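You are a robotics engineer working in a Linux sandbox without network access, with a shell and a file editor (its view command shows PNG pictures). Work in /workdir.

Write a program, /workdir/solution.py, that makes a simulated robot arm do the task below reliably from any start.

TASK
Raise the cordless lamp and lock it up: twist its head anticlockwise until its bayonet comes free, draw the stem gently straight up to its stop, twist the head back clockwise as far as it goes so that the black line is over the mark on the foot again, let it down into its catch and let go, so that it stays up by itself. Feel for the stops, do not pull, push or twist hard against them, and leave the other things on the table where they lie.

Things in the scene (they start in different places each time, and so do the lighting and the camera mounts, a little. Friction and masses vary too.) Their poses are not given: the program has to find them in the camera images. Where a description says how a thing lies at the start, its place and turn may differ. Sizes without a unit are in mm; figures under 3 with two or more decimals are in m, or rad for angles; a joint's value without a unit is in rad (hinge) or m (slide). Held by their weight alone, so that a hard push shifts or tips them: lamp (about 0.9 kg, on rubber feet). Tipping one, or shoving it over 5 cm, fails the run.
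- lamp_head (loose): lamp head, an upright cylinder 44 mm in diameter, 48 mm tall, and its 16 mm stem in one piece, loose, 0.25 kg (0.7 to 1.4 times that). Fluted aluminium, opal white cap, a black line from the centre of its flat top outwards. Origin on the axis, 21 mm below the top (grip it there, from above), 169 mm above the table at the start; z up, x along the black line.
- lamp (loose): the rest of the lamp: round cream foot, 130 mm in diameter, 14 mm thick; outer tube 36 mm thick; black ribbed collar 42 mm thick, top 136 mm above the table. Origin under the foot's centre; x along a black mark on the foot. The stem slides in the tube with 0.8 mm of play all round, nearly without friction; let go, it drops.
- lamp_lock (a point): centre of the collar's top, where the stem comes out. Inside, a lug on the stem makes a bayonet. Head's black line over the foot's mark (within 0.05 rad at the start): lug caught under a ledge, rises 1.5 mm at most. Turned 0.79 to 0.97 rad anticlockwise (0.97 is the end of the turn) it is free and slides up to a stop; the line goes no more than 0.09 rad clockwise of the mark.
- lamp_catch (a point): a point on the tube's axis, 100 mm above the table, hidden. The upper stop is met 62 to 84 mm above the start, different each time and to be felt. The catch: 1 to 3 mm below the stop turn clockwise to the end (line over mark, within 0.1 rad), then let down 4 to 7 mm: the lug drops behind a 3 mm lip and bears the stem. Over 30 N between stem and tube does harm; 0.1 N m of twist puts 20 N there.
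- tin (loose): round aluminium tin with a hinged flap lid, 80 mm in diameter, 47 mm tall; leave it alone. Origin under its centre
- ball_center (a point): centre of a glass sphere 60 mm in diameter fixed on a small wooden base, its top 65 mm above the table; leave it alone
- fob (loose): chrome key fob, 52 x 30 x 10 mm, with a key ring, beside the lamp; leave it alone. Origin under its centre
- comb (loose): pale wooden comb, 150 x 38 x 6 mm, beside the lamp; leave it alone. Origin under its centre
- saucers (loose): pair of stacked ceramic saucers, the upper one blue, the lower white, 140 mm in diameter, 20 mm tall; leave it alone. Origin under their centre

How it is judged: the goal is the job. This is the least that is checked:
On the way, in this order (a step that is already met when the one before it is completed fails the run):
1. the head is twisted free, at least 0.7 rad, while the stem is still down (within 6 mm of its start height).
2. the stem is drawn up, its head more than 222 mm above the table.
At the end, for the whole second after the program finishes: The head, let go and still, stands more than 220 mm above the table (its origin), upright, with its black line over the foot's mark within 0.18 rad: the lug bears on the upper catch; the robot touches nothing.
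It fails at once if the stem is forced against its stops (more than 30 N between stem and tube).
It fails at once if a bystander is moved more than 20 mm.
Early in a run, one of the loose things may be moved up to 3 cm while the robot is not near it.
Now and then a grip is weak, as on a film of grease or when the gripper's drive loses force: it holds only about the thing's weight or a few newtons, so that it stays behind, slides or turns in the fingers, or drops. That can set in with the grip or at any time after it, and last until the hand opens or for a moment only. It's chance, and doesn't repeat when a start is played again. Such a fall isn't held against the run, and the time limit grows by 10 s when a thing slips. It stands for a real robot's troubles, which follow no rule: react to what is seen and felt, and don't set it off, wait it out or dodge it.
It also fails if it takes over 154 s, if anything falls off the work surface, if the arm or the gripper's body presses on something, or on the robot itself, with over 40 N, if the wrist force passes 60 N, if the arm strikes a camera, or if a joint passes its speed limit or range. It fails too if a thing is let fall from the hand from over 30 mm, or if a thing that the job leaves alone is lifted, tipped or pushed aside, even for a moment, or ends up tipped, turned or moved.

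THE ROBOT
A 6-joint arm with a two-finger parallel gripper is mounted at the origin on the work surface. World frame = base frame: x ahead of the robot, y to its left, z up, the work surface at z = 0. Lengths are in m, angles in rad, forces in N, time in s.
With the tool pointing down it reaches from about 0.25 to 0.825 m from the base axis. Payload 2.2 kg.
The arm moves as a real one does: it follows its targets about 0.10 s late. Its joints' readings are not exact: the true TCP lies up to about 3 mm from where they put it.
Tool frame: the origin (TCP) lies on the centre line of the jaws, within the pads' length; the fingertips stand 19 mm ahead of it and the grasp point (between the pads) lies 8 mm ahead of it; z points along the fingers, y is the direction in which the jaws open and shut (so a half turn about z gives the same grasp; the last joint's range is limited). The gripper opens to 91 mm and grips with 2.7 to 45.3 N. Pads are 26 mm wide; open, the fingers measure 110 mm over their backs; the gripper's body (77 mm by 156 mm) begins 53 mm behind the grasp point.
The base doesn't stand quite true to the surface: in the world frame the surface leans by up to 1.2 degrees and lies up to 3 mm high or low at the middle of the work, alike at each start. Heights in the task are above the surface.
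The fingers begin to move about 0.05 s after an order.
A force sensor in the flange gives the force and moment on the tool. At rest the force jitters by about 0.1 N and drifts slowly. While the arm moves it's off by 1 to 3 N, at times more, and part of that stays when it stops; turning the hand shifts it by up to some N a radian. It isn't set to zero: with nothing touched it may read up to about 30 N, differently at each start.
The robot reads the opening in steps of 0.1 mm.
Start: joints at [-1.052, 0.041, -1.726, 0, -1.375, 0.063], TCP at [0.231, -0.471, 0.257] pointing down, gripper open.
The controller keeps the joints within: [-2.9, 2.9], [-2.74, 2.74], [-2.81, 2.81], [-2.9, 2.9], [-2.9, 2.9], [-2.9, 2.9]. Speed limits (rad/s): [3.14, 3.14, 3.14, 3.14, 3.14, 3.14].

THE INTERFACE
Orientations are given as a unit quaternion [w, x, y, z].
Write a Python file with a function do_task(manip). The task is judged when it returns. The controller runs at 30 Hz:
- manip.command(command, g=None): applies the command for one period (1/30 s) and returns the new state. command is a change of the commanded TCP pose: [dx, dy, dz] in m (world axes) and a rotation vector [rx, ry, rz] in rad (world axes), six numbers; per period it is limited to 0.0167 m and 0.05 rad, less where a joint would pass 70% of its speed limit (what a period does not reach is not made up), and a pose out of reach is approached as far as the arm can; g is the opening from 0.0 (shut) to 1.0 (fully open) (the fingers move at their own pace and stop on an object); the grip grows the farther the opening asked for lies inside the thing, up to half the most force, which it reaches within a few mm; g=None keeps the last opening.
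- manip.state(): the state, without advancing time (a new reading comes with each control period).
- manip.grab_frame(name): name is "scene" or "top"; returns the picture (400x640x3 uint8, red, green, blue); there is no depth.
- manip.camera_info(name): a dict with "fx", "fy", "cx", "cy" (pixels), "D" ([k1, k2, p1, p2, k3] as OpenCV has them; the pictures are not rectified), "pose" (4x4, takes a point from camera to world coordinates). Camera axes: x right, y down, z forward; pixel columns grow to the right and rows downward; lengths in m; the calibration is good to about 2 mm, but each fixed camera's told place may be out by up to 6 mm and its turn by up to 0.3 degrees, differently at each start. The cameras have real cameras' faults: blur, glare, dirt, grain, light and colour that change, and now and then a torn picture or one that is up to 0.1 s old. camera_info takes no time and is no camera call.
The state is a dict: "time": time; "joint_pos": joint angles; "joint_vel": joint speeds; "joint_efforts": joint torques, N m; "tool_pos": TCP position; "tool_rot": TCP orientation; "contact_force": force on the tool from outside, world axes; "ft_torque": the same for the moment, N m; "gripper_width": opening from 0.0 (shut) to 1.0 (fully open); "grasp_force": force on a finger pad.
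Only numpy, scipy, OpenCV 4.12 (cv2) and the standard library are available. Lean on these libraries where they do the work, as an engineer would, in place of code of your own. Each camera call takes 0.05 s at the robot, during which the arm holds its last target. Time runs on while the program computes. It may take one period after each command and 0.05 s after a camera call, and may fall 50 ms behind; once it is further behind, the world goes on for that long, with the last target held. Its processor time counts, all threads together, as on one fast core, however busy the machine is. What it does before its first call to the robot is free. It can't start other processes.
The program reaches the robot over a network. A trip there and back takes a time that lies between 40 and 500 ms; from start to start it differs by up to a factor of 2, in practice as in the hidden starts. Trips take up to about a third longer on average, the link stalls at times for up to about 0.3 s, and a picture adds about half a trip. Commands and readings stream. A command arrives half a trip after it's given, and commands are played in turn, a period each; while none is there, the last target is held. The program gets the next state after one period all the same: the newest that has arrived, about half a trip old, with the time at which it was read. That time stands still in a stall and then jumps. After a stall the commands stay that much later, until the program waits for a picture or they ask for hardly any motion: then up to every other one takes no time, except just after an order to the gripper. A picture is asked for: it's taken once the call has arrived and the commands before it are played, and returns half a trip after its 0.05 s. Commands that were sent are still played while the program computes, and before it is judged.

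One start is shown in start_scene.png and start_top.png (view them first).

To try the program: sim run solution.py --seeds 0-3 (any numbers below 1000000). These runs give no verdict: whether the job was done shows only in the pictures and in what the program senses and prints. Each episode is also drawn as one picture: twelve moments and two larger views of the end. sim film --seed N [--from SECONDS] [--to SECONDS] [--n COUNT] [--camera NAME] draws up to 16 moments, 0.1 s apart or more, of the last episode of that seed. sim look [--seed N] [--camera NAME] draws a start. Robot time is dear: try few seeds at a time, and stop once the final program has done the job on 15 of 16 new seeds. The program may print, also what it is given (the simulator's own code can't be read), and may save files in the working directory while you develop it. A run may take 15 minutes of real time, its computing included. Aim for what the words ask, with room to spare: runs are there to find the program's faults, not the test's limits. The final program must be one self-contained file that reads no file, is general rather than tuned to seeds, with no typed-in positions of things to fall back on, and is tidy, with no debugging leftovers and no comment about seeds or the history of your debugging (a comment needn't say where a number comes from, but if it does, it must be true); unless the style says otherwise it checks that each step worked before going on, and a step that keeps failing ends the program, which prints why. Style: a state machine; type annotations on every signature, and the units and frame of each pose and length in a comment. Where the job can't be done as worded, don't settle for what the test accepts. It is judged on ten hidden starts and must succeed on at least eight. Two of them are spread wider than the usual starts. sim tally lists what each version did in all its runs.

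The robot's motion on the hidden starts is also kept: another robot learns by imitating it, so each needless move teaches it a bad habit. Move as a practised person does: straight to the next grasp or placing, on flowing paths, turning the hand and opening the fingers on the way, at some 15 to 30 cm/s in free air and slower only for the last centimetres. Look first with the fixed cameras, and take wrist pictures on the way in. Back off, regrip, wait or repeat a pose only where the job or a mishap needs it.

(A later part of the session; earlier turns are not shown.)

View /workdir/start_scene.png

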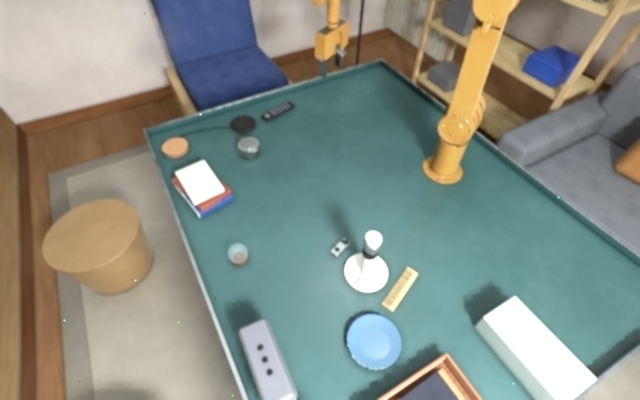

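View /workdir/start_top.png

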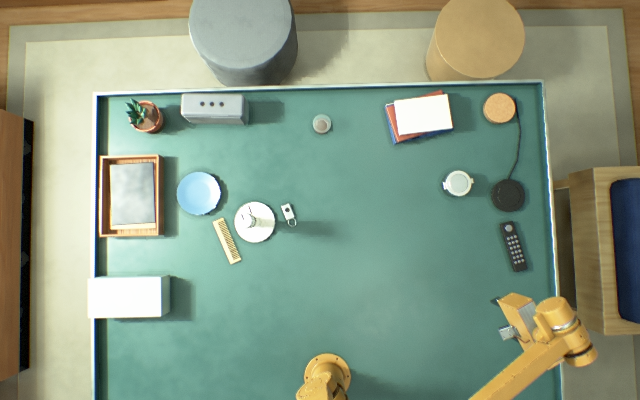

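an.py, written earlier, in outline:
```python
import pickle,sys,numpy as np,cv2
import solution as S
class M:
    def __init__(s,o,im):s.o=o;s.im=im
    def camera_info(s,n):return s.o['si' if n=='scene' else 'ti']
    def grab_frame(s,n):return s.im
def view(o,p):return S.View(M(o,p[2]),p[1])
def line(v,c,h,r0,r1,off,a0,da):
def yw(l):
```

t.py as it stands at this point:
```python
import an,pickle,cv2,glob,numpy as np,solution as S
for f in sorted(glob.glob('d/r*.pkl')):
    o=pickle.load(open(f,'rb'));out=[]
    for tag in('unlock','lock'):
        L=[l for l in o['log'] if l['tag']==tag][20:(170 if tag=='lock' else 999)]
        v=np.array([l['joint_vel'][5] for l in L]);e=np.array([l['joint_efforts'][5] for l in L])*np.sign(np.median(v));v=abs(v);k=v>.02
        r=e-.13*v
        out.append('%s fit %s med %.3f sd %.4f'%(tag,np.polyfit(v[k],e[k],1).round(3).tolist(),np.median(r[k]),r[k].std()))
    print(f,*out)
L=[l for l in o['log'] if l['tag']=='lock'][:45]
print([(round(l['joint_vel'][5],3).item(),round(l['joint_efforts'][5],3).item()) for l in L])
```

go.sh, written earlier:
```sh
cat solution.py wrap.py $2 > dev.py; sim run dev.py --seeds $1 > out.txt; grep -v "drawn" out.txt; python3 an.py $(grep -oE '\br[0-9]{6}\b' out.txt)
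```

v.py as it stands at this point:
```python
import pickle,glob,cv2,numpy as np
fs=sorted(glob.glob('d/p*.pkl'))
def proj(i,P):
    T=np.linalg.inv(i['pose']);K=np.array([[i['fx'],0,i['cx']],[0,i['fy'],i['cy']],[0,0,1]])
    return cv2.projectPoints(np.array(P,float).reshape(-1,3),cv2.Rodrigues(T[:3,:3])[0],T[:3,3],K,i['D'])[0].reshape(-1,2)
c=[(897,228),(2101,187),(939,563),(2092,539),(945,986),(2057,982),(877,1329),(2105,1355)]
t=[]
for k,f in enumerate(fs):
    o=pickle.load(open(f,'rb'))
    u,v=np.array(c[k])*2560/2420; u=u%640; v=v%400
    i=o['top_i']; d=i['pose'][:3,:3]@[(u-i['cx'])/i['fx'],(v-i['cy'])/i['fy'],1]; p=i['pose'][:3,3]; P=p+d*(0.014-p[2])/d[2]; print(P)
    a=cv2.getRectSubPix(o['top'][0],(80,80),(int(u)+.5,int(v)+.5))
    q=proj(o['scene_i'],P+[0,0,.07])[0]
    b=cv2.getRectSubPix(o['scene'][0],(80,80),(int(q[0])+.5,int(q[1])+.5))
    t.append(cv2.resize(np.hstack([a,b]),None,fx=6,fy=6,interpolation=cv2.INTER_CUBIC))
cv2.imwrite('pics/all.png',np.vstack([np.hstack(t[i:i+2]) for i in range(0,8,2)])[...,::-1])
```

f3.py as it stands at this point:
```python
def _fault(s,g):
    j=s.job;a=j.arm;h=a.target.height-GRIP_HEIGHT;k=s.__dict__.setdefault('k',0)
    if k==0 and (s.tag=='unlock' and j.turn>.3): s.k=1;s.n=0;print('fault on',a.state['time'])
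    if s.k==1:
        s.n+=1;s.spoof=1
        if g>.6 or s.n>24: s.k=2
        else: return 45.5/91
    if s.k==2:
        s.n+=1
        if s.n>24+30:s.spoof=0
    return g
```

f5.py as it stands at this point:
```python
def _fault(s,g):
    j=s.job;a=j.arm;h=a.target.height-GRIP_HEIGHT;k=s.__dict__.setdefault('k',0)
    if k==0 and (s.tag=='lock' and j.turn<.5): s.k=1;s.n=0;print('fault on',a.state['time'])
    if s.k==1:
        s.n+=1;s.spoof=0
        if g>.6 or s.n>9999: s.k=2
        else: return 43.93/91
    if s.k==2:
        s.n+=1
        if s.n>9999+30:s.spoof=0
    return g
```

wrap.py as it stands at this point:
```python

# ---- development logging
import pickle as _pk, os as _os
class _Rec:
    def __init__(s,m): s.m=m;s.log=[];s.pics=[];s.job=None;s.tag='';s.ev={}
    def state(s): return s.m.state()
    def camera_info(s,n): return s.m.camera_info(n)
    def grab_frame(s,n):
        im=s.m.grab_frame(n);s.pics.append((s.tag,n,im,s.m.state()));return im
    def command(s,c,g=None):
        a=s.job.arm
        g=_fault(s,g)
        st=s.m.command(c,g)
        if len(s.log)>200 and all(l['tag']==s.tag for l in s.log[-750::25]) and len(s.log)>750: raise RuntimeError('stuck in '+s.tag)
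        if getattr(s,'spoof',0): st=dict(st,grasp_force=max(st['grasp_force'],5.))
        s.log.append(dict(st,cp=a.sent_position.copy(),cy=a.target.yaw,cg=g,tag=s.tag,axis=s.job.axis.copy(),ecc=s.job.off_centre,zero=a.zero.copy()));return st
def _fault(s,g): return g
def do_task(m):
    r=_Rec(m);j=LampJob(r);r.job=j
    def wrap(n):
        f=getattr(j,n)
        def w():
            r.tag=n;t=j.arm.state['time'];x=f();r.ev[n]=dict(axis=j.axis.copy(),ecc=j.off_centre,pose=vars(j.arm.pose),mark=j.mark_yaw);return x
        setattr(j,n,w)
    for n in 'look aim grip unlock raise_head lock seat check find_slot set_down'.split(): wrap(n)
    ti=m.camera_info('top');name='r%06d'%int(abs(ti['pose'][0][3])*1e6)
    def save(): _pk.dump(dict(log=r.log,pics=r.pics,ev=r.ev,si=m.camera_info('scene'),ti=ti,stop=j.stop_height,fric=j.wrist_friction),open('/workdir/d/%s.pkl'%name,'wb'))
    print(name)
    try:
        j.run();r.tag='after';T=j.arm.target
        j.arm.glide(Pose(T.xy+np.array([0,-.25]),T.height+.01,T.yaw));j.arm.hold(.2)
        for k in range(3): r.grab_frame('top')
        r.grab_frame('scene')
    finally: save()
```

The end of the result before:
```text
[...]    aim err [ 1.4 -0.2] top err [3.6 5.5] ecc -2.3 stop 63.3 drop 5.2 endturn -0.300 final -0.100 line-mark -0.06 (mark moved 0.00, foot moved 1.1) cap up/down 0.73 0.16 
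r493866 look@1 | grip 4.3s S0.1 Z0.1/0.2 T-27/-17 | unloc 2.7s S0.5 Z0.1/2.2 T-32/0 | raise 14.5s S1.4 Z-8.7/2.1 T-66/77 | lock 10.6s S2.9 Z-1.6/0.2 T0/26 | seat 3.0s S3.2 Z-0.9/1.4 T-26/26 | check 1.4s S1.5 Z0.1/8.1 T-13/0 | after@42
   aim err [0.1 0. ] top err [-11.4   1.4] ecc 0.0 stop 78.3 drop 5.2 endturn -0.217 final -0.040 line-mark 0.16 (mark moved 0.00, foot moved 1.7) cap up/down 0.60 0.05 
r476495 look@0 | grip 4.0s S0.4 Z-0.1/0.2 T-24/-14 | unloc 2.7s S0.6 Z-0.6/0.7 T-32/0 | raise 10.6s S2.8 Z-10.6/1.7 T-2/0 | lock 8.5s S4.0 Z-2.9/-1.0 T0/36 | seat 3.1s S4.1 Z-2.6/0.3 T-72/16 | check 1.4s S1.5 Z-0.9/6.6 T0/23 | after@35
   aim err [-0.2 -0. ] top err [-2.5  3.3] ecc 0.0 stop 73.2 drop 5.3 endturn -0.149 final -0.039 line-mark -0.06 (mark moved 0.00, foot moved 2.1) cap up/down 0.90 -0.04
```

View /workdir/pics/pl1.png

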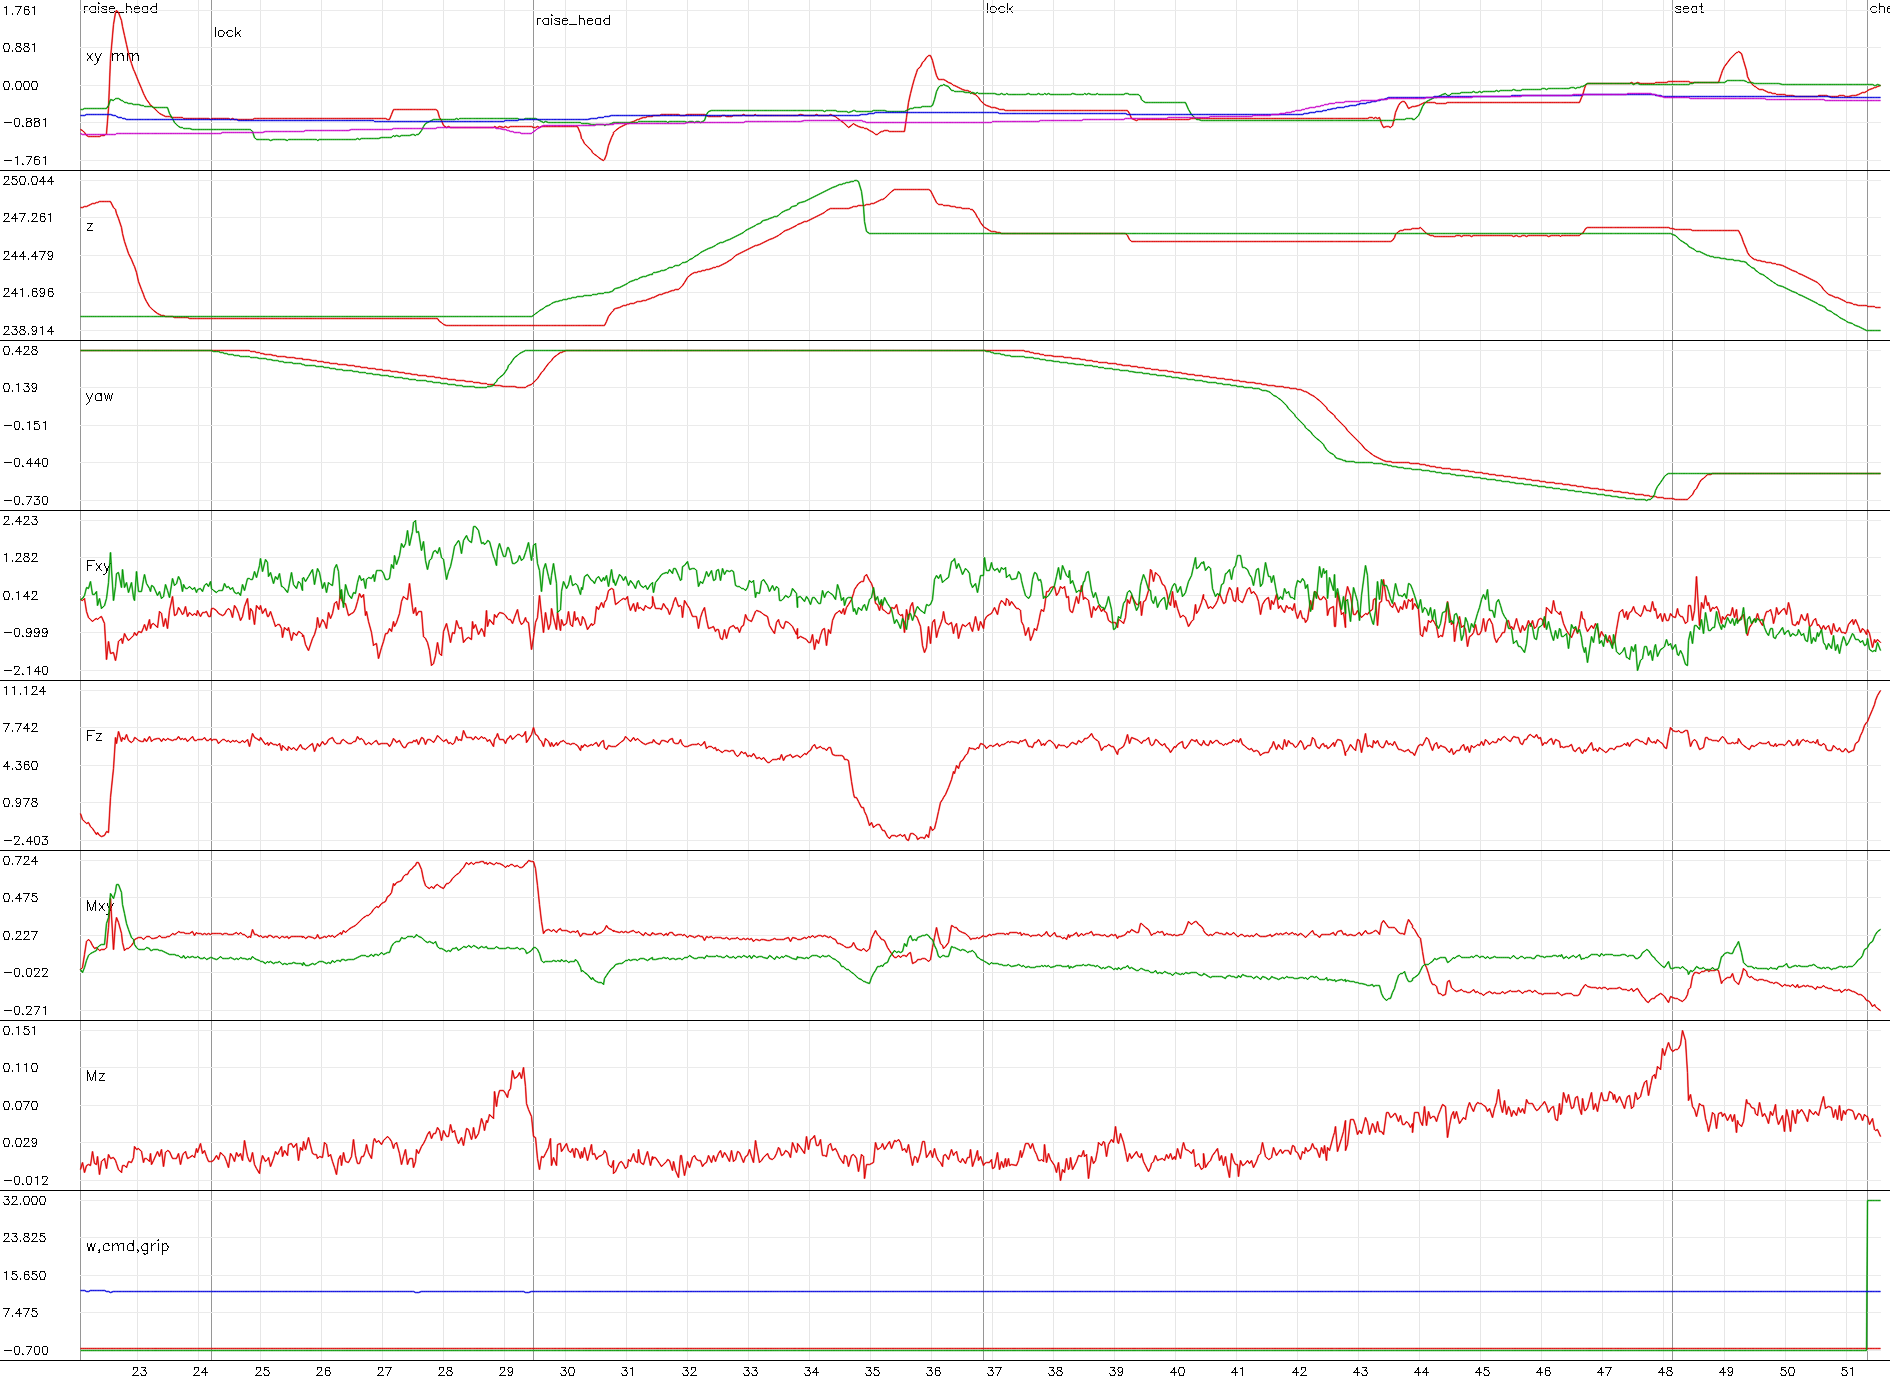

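```bash
cd /workdir; cat > crops.py <<'E'
import an,pickle,cv2,numpy as np,solution as S,sys
ims=[]
for n in sys.argv[1:]:
    o=pickle.load(open('d/%s.pkl'%n,'rb'));v0=an.view(o,o['pics'][0]);c0=S.fit_rim(v0,o['ev']['look']['axis'])[0]
    m0=an.line(v0,c0,.014,.035,.056,[0],0,1.2)
    ps=[p for p in o['pics'] if p[0]=='after' and p[1]=='top'];v=an.view(o,ps[0]);v.white=np.mean([an.view(o,p).white for p in ps],0).astype(np.float32)
    q=np.arange(-.08,.08,.0005);a,b=np.meshgrid(q,-q);G=a[...,None]*S.heading(m0)+b[...,None]*S.heading(m0+np.pi/2)
    col=[]
    for w in (v0,v):
        im=cv2.cvtColor(w.sample(w.white,S.on_table(c0+G,.014)).astype(np.uint8),8)
        for y in range(0,320,32):im[y,::4]=(0,0,255)
        cv2.putText(im,n,(4,14),0,.5,(0,255,255));col.append(im)
    ims.append(np.vstack(col))
while len(ims)%6:ims.append(ims[0]*0)
cv2.imwrite('pics/all.png',np.vstack([np.hstack(ims[i:i+6]) for i in range(0,len(ims),6)]))
E
python3 crops.py r487001 r466205 r493866 r476495 r475439 r463257
```

View /workdir/pics/all.png

```bash
cd /workdir; sed -n '/^# -* the arm/,$p' solution.py
```

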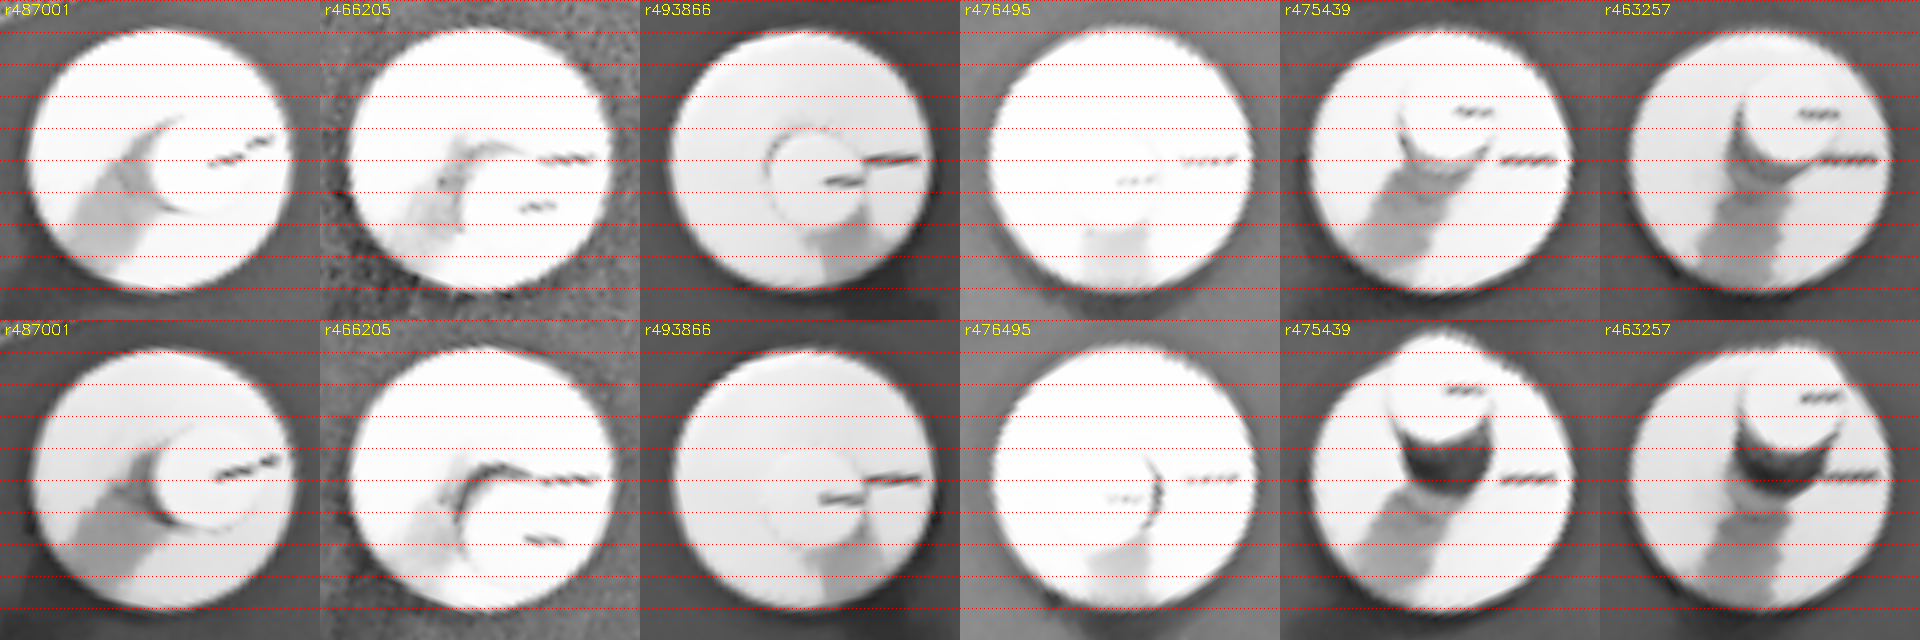

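```text
# --------------------------------------------------------------------------- the arm

@dataclass
class Pose:
    """A TCP pose, pointing at the table."""
    xy: Array  # m, world: where the tool's axis meets the table
    height: float  # m, above the table
    yaw: float  # rad


class Arm:
    """Keeps the commanded pose and what the arm last reported."""

    def __init__(self, manip: Any) -> None:
        self.manip = manip
        self.state = manip.state()
        self.target = self.pose
        self.opening = FULL_OPENING  # m, commanded
        self.sent_position = np.array(self.state["tool_pos"])  # m, world
        self.sent_rotation = self.rotation  # tool to world
        self.wrenches: deque[Array] = deque(maxlen=60)  # N and N m, world axes
        self.zero = np.zeros(6)  # the wrench of the empty hand
        self.wrist_efforts: deque[float] = deque(maxlen=5)  # N m, last joint, anticlockwise, less its drag

    @property
    def rotation(self) -> Rotation:
        """Reported tool-to-world rotation."""
        return Rotation.from_quat(np.roll(self.state["tool_rot"], -1))

    @property
    def pose(self) -> Pose:
        """Reported pose."""
        position = np.asarray(self.state["tool_pos"])
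        height = float((position - on_table(position[:2])) @ UP)
        x_axis = self.rotation.apply([1.0, 0.0, 0.0])
        return Pose((position - height * UP)[:2], height, float(np.arctan2(x_axis[1], x_axis[0])))

    @property
    def turn_lead(self) -> float:
        """Commanded less reported yaw (rad)."""
        return (self.target.yaw - self.pose.yaw + np.pi) % (2 * np.pi) - np.pi

    @property
    def pad_force(self) -> float:
        """Force (N) on a finger pad."""
        return float(self.state["grasp_force"])

    def wrench(self, count: int = 3) -> Array:
        """Mean of the last readings less the empty hand's (N and N m, world axes)."""
        return np.mean(list(self.wrenches)[-count:], axis=0) - self.zero

    def side_force(self) -> Array:
        """Force (N, world xy) on the fingers, from the moments, which drift far less than the forces."""
        moment = self.wrench()[3:]
        return np.array([-moment[1], moment[0]]) / SENSOR_LEVER

    def twist(self) -> float:
        """Anticlockwise torque (N m) of the last joint, which is steadier than the sensor's.

        While the joint turns this is its dry friction plus whatever opposes the hand.
        """
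        return float(np.median(self.wrist_efforts))

    def tare(self) -> None:
        """Take the present readings as those of the empty hand."""
        self.zero = self.zero + self.wrench(8)

    def step(self) -> None:
        """Command `target` and `opening` for one period."""
        position, rotation = on_table(self.target.xy, self.target.height), tool_rotation(self.target.yaw)
        change = np.r_[position - self.sent_position, (rotation * self.sent_rotation.inv()).as_rotvec()]
        self.sent_position, self.sent_rotation = position, rotation
        self.state = self.manip.command(change, self.opening / FULL_OPENING)
        self.wrenches.append(np.r_[self.state["contact_force"], self.state["ft_torque"]])
        self.wrist_efforts.append(WRIST_DRAG * self.state["joint_vel"][5] - self.state["joint_efforts"][5])

    def hold(self, seconds: float) -> None:
        """Keep the target."""
        for _ in range(round(seconds / PERIOD)):
            self.step()

    def hold_until(self, done: Callable[[], bool], seconds: float) -> None:
        """Keep the target until `done`, for at most `seconds`."""
        for _ in range(round(seconds / PERIOD)):
            if done():
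                return
            self.step()

    def glide(self, goal: Pose, lead_in: float = 0.0) -> None:
        """Move smoothly to `goal`; the sideways part starts `lead_in` (s) before the upright part."""
        start = self.target
        shift, rise, turn = goal.xy - start.xy, goal.height - start.height, goal.yaw - start.yaw
        across = max(0.35 + np.linalg.norm(shift) / 0.22, 0.35 + abs(turn) / 0.9)  # s
        upright = 0.5 + abs(rise) / 0.15  # s
        wait_across, wait_upright = max(-lead_in, 0.0), max(lead_in, 0.0)
        total = max(wait_across + across, wait_upright + upright)
        for k in range(1, int(total / PERIOD) + 2):
            along = ease((k * PERIOD - wait_across) / across)
            up = ease((k * PERIOD - wait_upright) / (total - wait_upright))
            self.target = Pose(start.xy + along * shift, start.height + up * rise, start.yaw + along * turn)
            self.step()

    def look(self, camera: str) -> View:
        """Take a picture, and the state that goes with it."""
        view = View(self.manip, camera)
        self.state = self.manip.state()
        return view

    def adopt_reported_pose(self) -> None:
        """With the arm at rest, drop the small standing offset between target and report."""
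        self.target = Pose(self.pose.xy, self.pose.height, self.target.yaw)
        self.sent_position = on_table(self.target.xy, self.target.height)


# --------------------------------------------------------------------------- the job

class Step(Enum):
    LOOK = auto()
    AIM = auto()
    GRIP = auto()
    UNLOCK = auto()
    RAISE = auto()
    LOCK = auto()
    SEAT = auto()
    CHECK = auto()
    FIND_SLOT = auto()
    SET_DOWN = auto()
    DONE = auto()


class HeadLost(Exception):
    """The head is no longer between the pads."""


class LampJob:
    """The state machine: each step returns the next."""

    def __init__(self, manip: Any) -> None:
        self.arm = Arm(manip)
        self.axis = np.zeros(2)  # m, world xy of the stem's axis at the table
        self.seen_axis = np.zeros(2)  # m, the same as the scene camera sees it
        self.off_centre = 0.0  # m, the head's axis along the tool's x
        self.mark_yaw = 0.0  # rad, the hand's yaw with the line over the mark
        self.grip_height = GRIP_HEIGHT  # m, TCP height of the next grip
        self.stop_height = 0.0  # m, TCP height at the upper stop
        self.carried = 0.0  # N, world z: the reading with the head hanging free
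        self.wrist_friction = 0.0  # N m, dry friction of the last joint, felt while unlocking
        self.rise_rate = 0.0  # m/s, commanded
        self.turn_rate = 0.0  # rad/s, commanded
        self.firmness = YIELD_FORCE  # N, side force at which the hand gives way
        self.aimed = False  # the lamp was measured against the hand
        self.unlocked = False
        self.caught = False  # the end of the turn and the drop into the catch were both felt
        self.tries: Counter[Step] = Counter()
        self.trouble = "nothing went wrong"

    def run(self) -> None:
        """Run the steps until the job is done or one of them keeps failing."""
        actions: dict[Step, Callable[[], Step]] = {
            Step.LOOK: self.look, Step.AIM: self.aim, Step.GRIP: self.grip, Step.UNLOCK: self.unlock,
            Step.RAISE: self.raise_head, Step.LOCK: self.lock, Step.SEAT: self.seat, Step.CHECK: self.check,
            Step.FIND_SLOT: self.find_slot, Step.SET_DOWN: self.set_down}
        step = Step.LOOK
        while step is not Step.DONE:
            self.tries[step] += 1
            if self.tries[step] > MAX_TRIES or self.arm.state["time"] > TIME_LIMIT:
                print(f"Giving up at {step.name}, out of tries or time: {self.trouble}.")
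                return
            self.firmness = YIELD_FORCE
            try:
                step = actions[step]()
            except HeadLost:
                step = self.after_slip(step)
        print("The head is up and rests in its catch.")

    def retry(self, step: Step, trouble: str) -> Step:
        """Note what went wrong and go on with `step`."""
        self.trouble = trouble
        print(f"{self.arm.state['time']:.1f} s: {trouble}; next {step.name}")
        return step

    # ---- moving with the head in hand

    @property
    def turn(self) -> float:
        """Commanded turn (rad) of the head from the mark."""
        return self.arm.target.yaw - self.mark_yaw

    @property
    def head_is_up(self) -> bool:
        """Whether the next or present grip is on the raised head."""
        return self.grip_height > GRIP_HEIGHT

    def follow(self, rise_rate: float = 0.0, turn_rate: float = 0.0) -> None:
        """One period along (m/s) and about (rad/s) the stem, giving way to side force."""
        arm = self.arm
        force = arm.side_force()
        size = float(np.linalg.norm(force))
        # The joints stick, so the target waits for the arm when it is well ahead of it.
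        lead = (arm.target.xy - arm.pose.xy) @ force / max(size, 0.1)
        if size > self.firmness:
            speed = min(0.0006 * (size - self.firmness), 0.003 if lead < 0.0013 else 0.0004)
            self.axis = self.axis + force / size * speed * PERIOD
        self.rise_rate, self.turn_rate = rise_rate, turn_rate
        yaw = arm.target.yaw + turn_rate * PERIOD
        arm.target = Pose(self.axis - self.off_centre * heading(yaw), arm.target.height + rise_rate * PERIOD, yaw)
        arm.step()

    def carry(self, rise_rate: float = 0.0, turn_rate: float = 0.0) -> None:
        """As `follow`, and make sure that the head is still held."""
        self.follow(rise_rate, turn_rate)
        if self.arm.pad_force < 0.1:
            raise HeadLost

    def shift(self, rise: float = 0.0, turn: float = 0.0, seconds: float = 0.4) -> None:
        """Carry the head smoothly by `rise` (m) and `turn` (rad)."""
        count = round(seconds / PERIOD)
        for k in range(count):
            rate = (ease((k + 1) / count) - ease(k / count)) / PERIOD
            self.carry(rise * rate, turn * rate)

    def creep_rate(self, sign: int, most_lead: float = FEEL_LEAD) -> float:
        """Rate (m/s) for feeling up (+1) or down (-1) up to `most_lead` (m) ahead of the arm.

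        It never falls to nothing, because a sticking joint needs a growing lead to break free.
        """
        lead = sign * (self.arm.target.height - self.arm.pose.height)
        return sign * float(np.clip((most_lead - lead) / 0.35, 0.0007, 1.4 * most_lead))

    def travel_rate(self, distance: float) -> float:
        """Rate (m/s) that covers `distance` (m, up positive) briskly and ends at a creep."""
        speed = min(0.06, abs(self.rise_rate) + 0.12 * PERIOD, np.sqrt(0.003 ** 2 + 0.2 * abs(distance)))
        return float(np.copysign(speed, distance))

    def lift_change(self) -> float:
        """Rise (N) of the upward force on the hand over what it was a moment ago."""
        before = np.median([wrench[2] for wrench in list(self.arm.wrenches)[-40:-10]])
        return float(self.arm.wrench()[2] + self.arm.zero[2] - before)

    def turn_to_end(self, sign: int, limit: float, clear: tuple[float, float] | None = None) -> float | None:
        """Turn anticlockwise (+1) or clockwise (-1) until resisted: the turn (rad) at which it is.

        None if `limit` (rad) is reached first.  Nothing is in the way between the `clear` turns (rad).
        """
        arm = self.arm
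        start = self.turn
        while sign * (limit - self.turn) > 0:
            reported = self.turn - arm.turn_lead
            is_clear = clear is not None and clear[0] < reported < clear[1]
            resistance = (sign * arm.twist() - self.wrist_friction) / (2 * END_TORQUE if is_clear else END_TORQUE)
            if sign * (reported - start) < 0.025:
                resistance = 0.0  # the joint takes more to start than to keep turning
            if resistance > 1.0:
                self.firmness = np.inf  # the lug's shove on the stem goes when the hand turns back
                return reported
            self.firmness = YIELD_FORCE if is_clear else END_SHOVE
            speed = float(np.clip((FEEL_TURN_LEAD - sign * arm.turn_lead) / 0.3, 0.0, 0.1))
            speed = max(speed * float(np.interp(resistance, [0.35, 0.8], [1.0, 0.4])), 0.025)
            if clear is not None and clear[0] < self.turn < clear[1] and (is_clear or resistance < 0.5):
                room = self.turn - clear[0] if sign < 0 else clear[1] - self.turn
                speed = min(0.5, abs(self.turn_rate) + 1.0 * PERIOD, np.sqrt(0.07 ** 2 + 2.0 * room))
            self.carry(turn_rate=sign * speed)
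        return None

    def regrip(self, raised: bool) -> None:
        """Open the fingers, for a new grip on the head where it is raised or has come down."""
        self.arm.opening = CLEAR_OPENING
        self.arm.hold(0.3)
        self.grip_height = self.arm.target.height if raised else GRIP_HEIGHT

    def after_slip(self, step: Step) -> Step:
        """Choose how to go on when the head has left the fingers during `step`."""
        self.caught = False
        if step in (Step.LOCK, Step.SEAT) or self.head_is_up:
            return self.retry(Step.CHECK, "the raised head slipped out of the fingers")
        self.regrip(raised=False)
        return self.retry(Step.GRIP, "the head slipped out of the fingers")

    # ---- the steps

    def look(self) -> Step:
        """Find the lamp from above and bring the hand over it, end on to the scene camera."""
        arm = self.arm
        axis = find_foot(arm.look("top"), np.array([np.mean(REACH), 0.0]), 0.55, 0.6)
        if axis is None:
            return self.retry(Step.LOOK, "the lamp is not seen from above")
        self.axis = axis
        to_camera = np.asarray(arm.manip.camera_info("scene")["pose"])[:2, 3] - axis
        self.mark_yaw = float(np.arctan2(to_camera[1], to_camera[0]) - np.pi / 2)
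        arm.opening = CLEAR_OPENING
        arm.glide(Pose(axis, HOVER_HEIGHT, self.mark_yaw))
        arm.hold(0.15)
        return Step.AIM

    def aim(self) -> Step:
        """Measure the lamp against the hand; this also shows if the lamp was moved meanwhile."""
        arm = self.arm
        view = arm.look("scene")
        seen = find_foot(view, self.axis, 0.06, 0.5)
        if seen is None:
            return self.retry(Step.AIM, "the lamp's foot is not seen under the hand")
        error = hand_error(view, np.asarray(arm.state["tool_pos"]), arm.rotation)
        self.aimed = error is not None
        if error is None:
            if self.tries[Step.AIM] < 2:
                return self.retry(Step.AIM, "the hand is not seen clearly")
            error = np.zeros(3)
        # Move the camera until it agrees with the arm, and follow the same ray down to the foot.
        ray = on_table(seen, FOOT_RIM[1]) - view.place
        expected, self.axis = self.axis, seen + (ray * (error @ UP) / (ray @ UP) - error)[:2]
        self.seen_axis = seen
        if np.linalg.norm(self.axis - expected) > 0.013:
            return self.retry(Step.AIM, "the lamp is not where it was last seen")
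        arm.adopt_reported_pose()
        return Step.GRIP

    def grip(self) -> Step:
        """Come down round the head, centre on it by the first finger's touch, and grip it."""
        arm = self.arm
        self.off_centre = 0.0
        aside = float(np.linalg.norm(self.axis - arm.target.xy))
        in_slot = self.unlocked and not self.head_is_up  # a head that came down came down the slot
        yaw = self.mark_yaw + FREE_TURN if in_slot else arm.target.yaw
        arm.glide(Pose(self.axis, self.grip_height, yaw), lead_in=min(aside / 0.08, 0.5))
        slow_from = HEAD_WIDTH + (0.008 if self.aimed else 0.022)  # m, where a finger may first touch
        arm.hold_until(lambda: arm.pad_force < TOUCH_FORCE, 1.0)
        while arm.pad_force < TOUCH_FORCE and arm.opening > HEAD_WIDTH + 0.001:
            arm.tare()
            arm.opening -= (0.005 + 3.0 * max(arm.opening - slow_from, 0.0)) * PERIOD
            arm.step()
        self.centre()
        while arm.opening > GRIP_OPENING:
            pressing = np.linalg.norm(arm.side_force()) > 1.5
            arm.opening = max(arm.opening - (0.001 if pressing else 0.005) * PERIOD, GRIP_OPENING)
            self.follow()
        for _ in range(round(1.5 / PERIOD)):
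            self.follow()
            width = arm.state["gripper_width"] * FULL_OPENING
            if arm.pad_force > 5.0 and abs(width - HEAD_WIDTH) < 0.002:
                return Step.RAISE if self.unlocked else Step.UNLOCK
        missed = arm.pad_force < TOUCH_FORCE
        self.regrip(self.head_is_up)
        if not missed:
            return self.retry(Step.GRIP, "the grip is weak")
        if self.head_is_up:
            return self.retry(Step.CHECK, "the fingers miss the raised head")
        arm.glide(Pose(arm.target.xy, HOVER_HEIGHT, self.mark_yaw))
        arm.hold(0.15)
        return self.retry(Step.AIM, "the fingers miss the head")

    def centre(self) -> None:
        """If one finger presses on the head before the other meets it, move the hand between them."""
        arm = self.arm
        across = heading(arm.target.yaw + np.pi / 2)  # world xy, the way the jaws move
        periods = 0
        while abs(push := float(arm.side_force() @ across)) < 0.3:
            if arm.opening < HEAD_WIDTH + 0.0015:
                return
            periods += 1
            if periods * PERIOD > 0.4:  # first let the orders on their way arrive
                arm.opening -= 0.003 * PERIOD
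            arm.step()
        gap = arm.state["gripper_width"] * FULL_OPENING - HEAD_WIDTH
        self.axis = arm.pose.xy + np.sign(push) * (gap / 2 + HEAD_PLAY) * across
        arm.glide(Pose(self.axis, arm.target.height, arm.target.yaw))
        arm.hold_until(lambda: abs((arm.target.xy - arm.pose.xy) @ across) < 0.001, 1.5)

    def unlock(self) -> Step:
        """Twist the head to the middle of the slot; raising it shows whether it is free."""
        arm = self.arm
        start_axis, start_yaw = self.axis, arm.target.yaw
        twists: list[float] = []  # N m, with the head turning freely
        while (rest := FREE_TURN - self.turn) > 0.002:
            cruise = float(np.interp(np.linalg.norm(arm.side_force()), [1.5, 3.5], [0.4, 0.1]))
            speed = min(cruise, np.sqrt(rest))
            turn_rate = self.turn_rate + float(np.clip(speed - self.turn_rate, -0.04, 0.03))
            self.carry(0.002 if arm.target.height < GRIP_HEIGHT + UNLOCK_RISE else 0.0, turn_rate)
            if self.turn - arm.turn_lead > 0.1:
                twists.append(arm.twist())
        self.wrist_friction = float(np.quantile(twists, 0.2))
        # How far the hand had to give way tells how far off centre it holds the head.
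        swing = heading(arm.target.yaw) - heading(start_yaw)
        self.off_centre = float((start_axis - self.axis) @ swing / max(swing @ swing, 0.5))
        self.axis = arm.target.xy + self.off_centre * heading(arm.target.yaw)
        self.unlocked = True
        return Step.RAISE

    def raise_head(self) -> Step:
        """Draw the stem up to its stop, and come to rest just below it."""
        arm = self.arm
        from_bottom = arm.target.height < GRIP_HEIGHT + STOP_RISE[0] / 2
        near_stop = GRIP_HEIGHT + STOP_RISE[0] - 0.004 if from_bottom else arm.target.height
        ceiling = max(GRIP_HEIGHT + STOP_RISE[1] + 0.006, arm.target.height + 0.012)
        while arm.pose.height < GRIP_HEIGHT + 0.003:
            self.carry(self.creep_rate(+1, 2 * FEEL_LEAD))
            if arm.wrench()[2] < -BLOCKED_PULL:
                return self.retry(Step.FIND_SLOT, "the lug is still under its ledge")
        while arm.target.height < near_stop:
            self.carry(self.travel_rate(near_stop - arm.target.height))
            if arm.wrench(6)[2] < -BLOCKED_PULL - 1.0:
                return self.retry(Step.SET_DOWN, "the stem sticks on the way up")
        while arm.wrench()[2] > -BLOCKED_PULL:
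            # A slight new pull is enough once the head has been rising steadily.
            if from_bottom and arm.pose.height > near_stop and self.lift_change() < -1.8:
                break
            self.carry(self.creep_rate(+1))
            if arm.target.height > ceiling:
                return self.retry(Step.SET_DOWN, "no upper stop is felt: the head slides in the fingers")
        self.stop_height = arm.pose.height
        if self.back_off_stop() > 3.0:
            return Step.LOCK
        return self.retry(Step.RAISE, "what felt like the upper stop gave way")

    def back_off_stop(self) -> float:
        """Come down to just below the stop; returns the most (N) that it pulled meanwhile."""
        arm = self.arm
        hardest = arm.wrench()[2]
        self.shift(rise=self.stop_height - BELOW_STOP - arm.target.height, seconds=0.2)
        for _ in range(round(3.0 / PERIOD)):
            self.carry()
            hardest = min(hardest, arm.wrench()[2])
            if arm.pose.height < self.stop_height - BELOW_STOP / 2:
                break
        self.carried = float(arm.wrench()[2])
        return float(self.carried - hardest)

    def lock(self) -> Step:
        """Twist the head clockwise over the lip to the end of its turn, and relax there."""
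        if self.head_is_up:  # gripped anew at the top, anywhere over the lip
            end = self.turn_to_end(-1, self.turn - FREE_TURN - 0.3)
        else:
            end = self.turn_to_end(-1, -0.45, clear=(0.02, LIP_TURN))
            if end is not None and end > FREE_TURN / 2:
                self.shift(turn=FREE_TURN - self.turn, seconds=0.8)
                return self.retry(Step.RAISE, "the lug meets the side of the lip")
        self.caught = end is not None
        if end is not None:
            self.shift(turn=np.clip(CATCH_TURN, end + END_GIVE[0], end + END_GIVE[1]) - self.turn)
        return Step.SEAT

    def seat(self) -> Step:
        """Let the head down until the catch bears it."""
        arm = self.arm
        self.firmness = np.inf  # side force now comes from the lug finding its catch
        start = self.stop_height - BELOW_STOP
        while arm.wrench(6)[2] - self.carried < 2.7:
            if arm.pose.height < start - CATCH_DROP[0] and self.lift_change() > 1.5:
                break
            self.carry(self.creep_rate(-1))
            if arm.pose.height < start - CATCH_DROP[1]:
                return self.retry(Step.SET_DOWN, "no catch is felt under the lug")
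        if self.caught and arm.pose.height < start - CATCH_DROP[0]:
            return Step.CHECK
        self.regrip(raised=True)
        return self.retry(Step.GRIP, "the head rests, but the end of the turn or the drop was not felt")

    def check(self) -> Step:
        """Let go, withdraw, and see that the head has stayed up."""
        arm = self.arm
        self.regrip(raised=True)
        held = arm.target
        away = -0.07 * self.axis / np.linalg.norm(self.axis)  # m, world xy, towards the base
        arm.glide(Pose(held.xy + away, held.height + 0.075, held.yaw), lead_in=-0.4)
        view = arm.look("scene")
        cap_above_tcp = CAP_ABOVE_GRIP - GRASP_AHEAD
        up, down = (cap_contrast(view, self.seen_axis, height + cap_above_tcp) for height in (held.height, GRIP_HEIGHT))
        fallen = down > max(up, 0.3)
        if self.caught and not fallen:
            return Step.DONE
        self.caught = False
        if fallen:
            self.grip_height = GRIP_HEIGHT
        return self.retry(Step.GRIP, "the head has come down again" if fallen else "the head may not be in its catch")

    def find_slot(self) -> Step:
        """Set the head down, feel for the anticlockwise end, and turn back to the slot's middle."""
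        self.shift(rise=GRIP_HEIGHT + UNLOCK_RISE - self.arm.target.height, seconds=0.25)
        self.shift(seconds=1.5)
        end = self.turn_to_end(+1, self.turn + FREE_TURN + 0.3)
        if end is None:
            self.regrip(raised=False)
            return self.retry(Step.GRIP, "the head turns in the fingers")
        self.mark_yaw += end - np.mean(END_GIVE) - END_TURN
        self.shift(turn=FREE_TURN - self.turn, seconds=0.8)
        return Step.RAISE

    def set_down(self) -> Step:
        """Lower the head until something bears it, then let go for a fresh grip."""
        arm = self.arm
        start, hanging = arm.pose.height, float(np.clip(arm.wrench(10)[2], -HEAD_WEIGHT[1], -HEAD_WEIGHT[0]))
        near_bottom = GRIP_HEIGHT + 0.025  # the head may have slid this far down the fingers
        while arm.wrench(6)[2] - hanging < 3.0 and arm.pose.height > GRIP_HEIGHT + 0.001:
            hangs_free = arm.pose.height < start - CATCH_DROP[1] and arm.target.height > near_bottom
            self.carry(self.travel_rate(near_bottom - arm.target.height) if hangs_free else self.creep_rate(-1))
        self.regrip(raised=arm.pose.height > GRIP_HEIGHT + 0.045)
        return Step.GRIP


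def do_task(manip: Any) -> None:
    """Raise the lamp's head and lock it up."""
    LampJob(manip).run()
```

```bash
cd /workdir; python3 - <<'E'
s=open('solution.py').read()
def rep(a,b):
    global s
    assert s.count(a)==1,a
    s=s.replace(a,b)
rep("        twists: list[float] = []  # N m, with the head turning freely\n","")
rep("""            if self.turn - arm.turn_lead > 0.1:
                twists.append(arm.twist())
        self.wrist_friction = float(np.quantile(twists, 0.2))
""","""            if abs(arm.state["joint_vel"][5]) > 0.08:
                self.free_twists.append(arm.twist())
""")
rep("        self.wrist_friction = 0.0  # N m, dry friction of the last joint, felt while unlocking\n","        self.free_twists: list[float] = []  # N m, the last joint's dry friction as felt while unlocking\n")
rep("        start = self.turn\n","        start, friction = self.turn, np.quantile(self.free_twists, 0.25)\n")
rep("arm.twist() - self.wrist_friction","arm.twist() - friction")
rep('''(m) and `turn` (rad)."""
        count = round(seconds / PERIOD)''','''(m) and `turn` (rad), in `seconds` or more."""
        count = round(max(seconds, abs(turn) / 0.5) / PERIOD)''')
s=s.replace("self.shift(turn=FREE_TURN - self.turn, seconds=0.8)","self.shift(turn=FREE_TURN - self.turn)")
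rep("GRIP_HEIGHT + 0.025  # the head","GRIP_HEIGHT + 0.030  # the head")
rep('''Find the lamp from above and bring''','''Find the lamp and bring''')
rep('''        axis = find_foot(arm.look("top"), ''','''        camera = "top" if self.tries[Step.LOOK] % 2 else "scene"
        axis = find_foot(arm.look(camera), ''')
rep('"the lamp is not seen from above"','f"the {camera} camera does not see the lamp"')
rep("        # The joints stick, so the target waits for the arm when it is well ahead of it.","        # The joints stick, so the target slows when it is well ahead of the arm.")
open('solution.py','w').write(s)
E
sed -i 's/fric=j.wrist_friction/fric=0/' wrap.py
mk(){ cat > f$1.py <<E
def _fault(s,g):
    j=s.job;a=j.arm;h=a.target.height-GRIP_HEIGHT;k=s.__dict__.setdefault('k',0)
    if k==0 and ($2): s.k=1;s.w=43.3;print('fault on',a.state['time'])
    if s.k==1:
        if g>.6: s.k=2
        else:
            s.w+=float(np.clip((a.pad_force-$3)*.0012,-.004,.012));return s.w/91
    return g
E
}
mk 6 "s.tag=='unlock'" 1.7; mk 7 "s.tag=='lock'" 1.5
echo F6; bash go.sh 16,18 f6.py; python3 pl.py r466751 8;  echo F7; bash go.sh 8 f7.py
cat > t.py <<'E'
import an,pickle,glob,numpy as np,solution as S,time
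for f in sorted(glob.glob('d/p*.pkl')):
    o=pickle.load(open(f,'rb'));o['si']=o['scene_i'];o['ti']=o['top_i'];out=[]
    for n in('top','scene'):
        t=time.process_time();v=an.view(o,(0,n,o[n][0]));c=S.find_foot(v,np.array([.5375,0]),.55,.6);t=time.process_time()-t
        out+=[None if c is None else c*1e3,[round(S.fit_rim(v,g)[1],2) for g in S.foot_candidates(v,np.array([.5375,0]),.55)],round(t,2)]
    print(*out)
E
python3 t.py
```

View /workdir/pics/pl.png

```text
F6
seed 16: ran (54.97 s, 0.06 s of it while the program computed)
  peaks : {'wrist_N': 11.86, 'joint_speed': 0.26}
    r466751
    fault on 7.7083
    20.9 s: the head slipped out of the fingers; next GRIP
    The head is up and rests in its catch.
seed 18: ran (72.83 s, 0.1 s of it while the program computed)
  peaks : {'wrist_N': 10.03, 'joint_speed': 0.27}
    r476495
    fault on 7.7833
    25.3 s: no upper stop is felt: the head slides in the fingers; next SET_DOWN
    The head is up and rests in its catch.
2 run
r466751 look@0 | grip 4.1s S0.1 Z0.0/0.1 T0/0 | unloc 2.7s S0.6 Z-1.0/0.7 T-20/0 | raise 10.5s S1.2 Z-4.2/1.0 T-3/0 | grip 4.1s S0.2 Z0.1/0.3 T-22/-12 | raise 8.0s S3.3 Z-11.2/0.5 T-64/0 | lock 10.8s S3.2 Z-3.2/-1.2 T0/28 | seat 3.3s S3.5 Z-3.1/-0.1 T-34/30 | check 1.4s S1.8 Z-0.4/5.6 T-2/0 | after@49
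   aim err [-0.4  0.1] top err [-3.2 -6.3] ecc 0.0 stop 63.8 drop 5.3 endturn -0.257 final -0.056 line-mark 0.12 (mark moved -0.02, foot moved 2.2) cap up/down 0.69 0.12 
r476495 look@0 | grip 4.0s S0.4 Z-0.1/0.2 T-24/-14 | unloc 2.7s S0.6 Z-0.5/0.8 T-32/0 | raise 14.9s S1.3 Z-4.6/1.6 T-73/74 | set_d 13.3s S0.5 Z-3.5/3.1 T-75/74 | grip 3.7s S0.3 Z-0.1/3.8 T-5/0 | raise 10.6s S3.5 Z-10.5/0.1 T-70/70 | lock 9.6s S3.3 Z-2.9/-1.0 T0/51 | seat 2.7s S3.1 Z-2.3/-0.0 T-30/28 | check 1.4s S1.5 Z-1.8/6.1 T-10/20 | after@67
   aim err [-0.4 -0. ] top err [-2.7  3.3] ecc 0.0 stop 73.1 drop 5.3 endturn -0.244 final -0.052 line-mark -0.02 (mark moved 0.00, foot moved 1.1) cap up/down 0.92 -0.03 
F7
seed 8: ran (48.66 s, 0.05 s of it while the program computed)
  peaks : {'wrist_N': 10.89, 'joint_speed': 0.28}
    r487801
    fault on 18.5667
    28.1 s: the head rests, but the end of the turn or the drop was not felt; next GRIP
    The head is up and rests in its catch.
1 run
r487801 look@0 | grip 3.9s S0.5 Z0.1/0.2 T0/4 | unloc 2.7s S0.7 Z-0.1/1.6 T-28/5 | raise 7.5s S2.8 Z-10.8/0.5 T-4/71 | lock 9.2s S1.2 Z-2.8/3.2 T0/39 | seat 0.3s S1.0 Z1.6/2.8 T-44/44 | grip 3.6s S0.8 Z-0.1/2.4 T-14/0 | raise 5.4s S4.0 Z-11.1/0.2 T-60/36 | lock 1.7s S3.3 Z-3.0/-1.8 T-77/44 | seat 2.5s S4.2 Z-3.2/0.6 T-12/15 | check 1.4s S3.0 Z-1.1/5.2 T-9/0 | after@43
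   aim err [-0.7 -0.1] top err [-0.9 -2.4] ecc -0.0 stop 69.2 drop 5.2 endturn -0.224 final -0.040 line-mark -0.20 (mark moved -0.02, foot moved 2.0) cap up/down 0.81 -0.02 
[458.2  17.9] [1.0, 0.0, 0.19, 0.0, 0.26, 0.21] 0.04 [445.3  15.7] [0.78, 0.0, 0.25, 0.0, 0.35, 0.0] 0.04
[597.9  51.4] [1.0, 0.0, 0.26, 0.0] 0.03 [606.5  46.1] [0.86, 0.0, 0.35, 0.0, 0.26, 0.21] 0.04
[ 583.2 -102.2] [1.0, 0.0, 0.1, 0.24, 0.17, 0.24] 0.04 [584.5 -97.4] [0.88, 0.0, 0.24, 0.18, 0.0, 0.19] 0.03
[690.8  95.1] [0.96, 0.0, 0.0, 0.22, 0.0, 0.0] 0.03 [692.   96.6] [0.85, 0.22, 0.0, 0.0, 0.0, 0.15] 0.03
[ 454.7 -150.5] [1.0, 0.0, 0.0, 0.19, 0.19, 0.22] 0.03 [ 449.1 -140. ] [0.78, 0.0, 0.0, 0.31, 0.0, 0.31] 0.03
[454.6 191.4] [1.0, 0.0, 0.17] 0.03 [455.5 188.2] [0.86, 0.31, 0.22, 0.0, 0.0, 0.14] 0.04
[560.6 111.4] [1.0, 0.0, 0.31, 0.0, 0.19, 0.17] 0.04 [557.2 116. ] [0.79, 0.0, 0.26, 0.0, 0.29, 0.18] 0.04
[478.6  19.9] [1.0, 0.0, 0.31, 0.21, 0.26, 0.22] 0.04 [485.   23.3] [0.76, 0.0, 0.22, 0.0, 0.22, 0.17] 0.03
```

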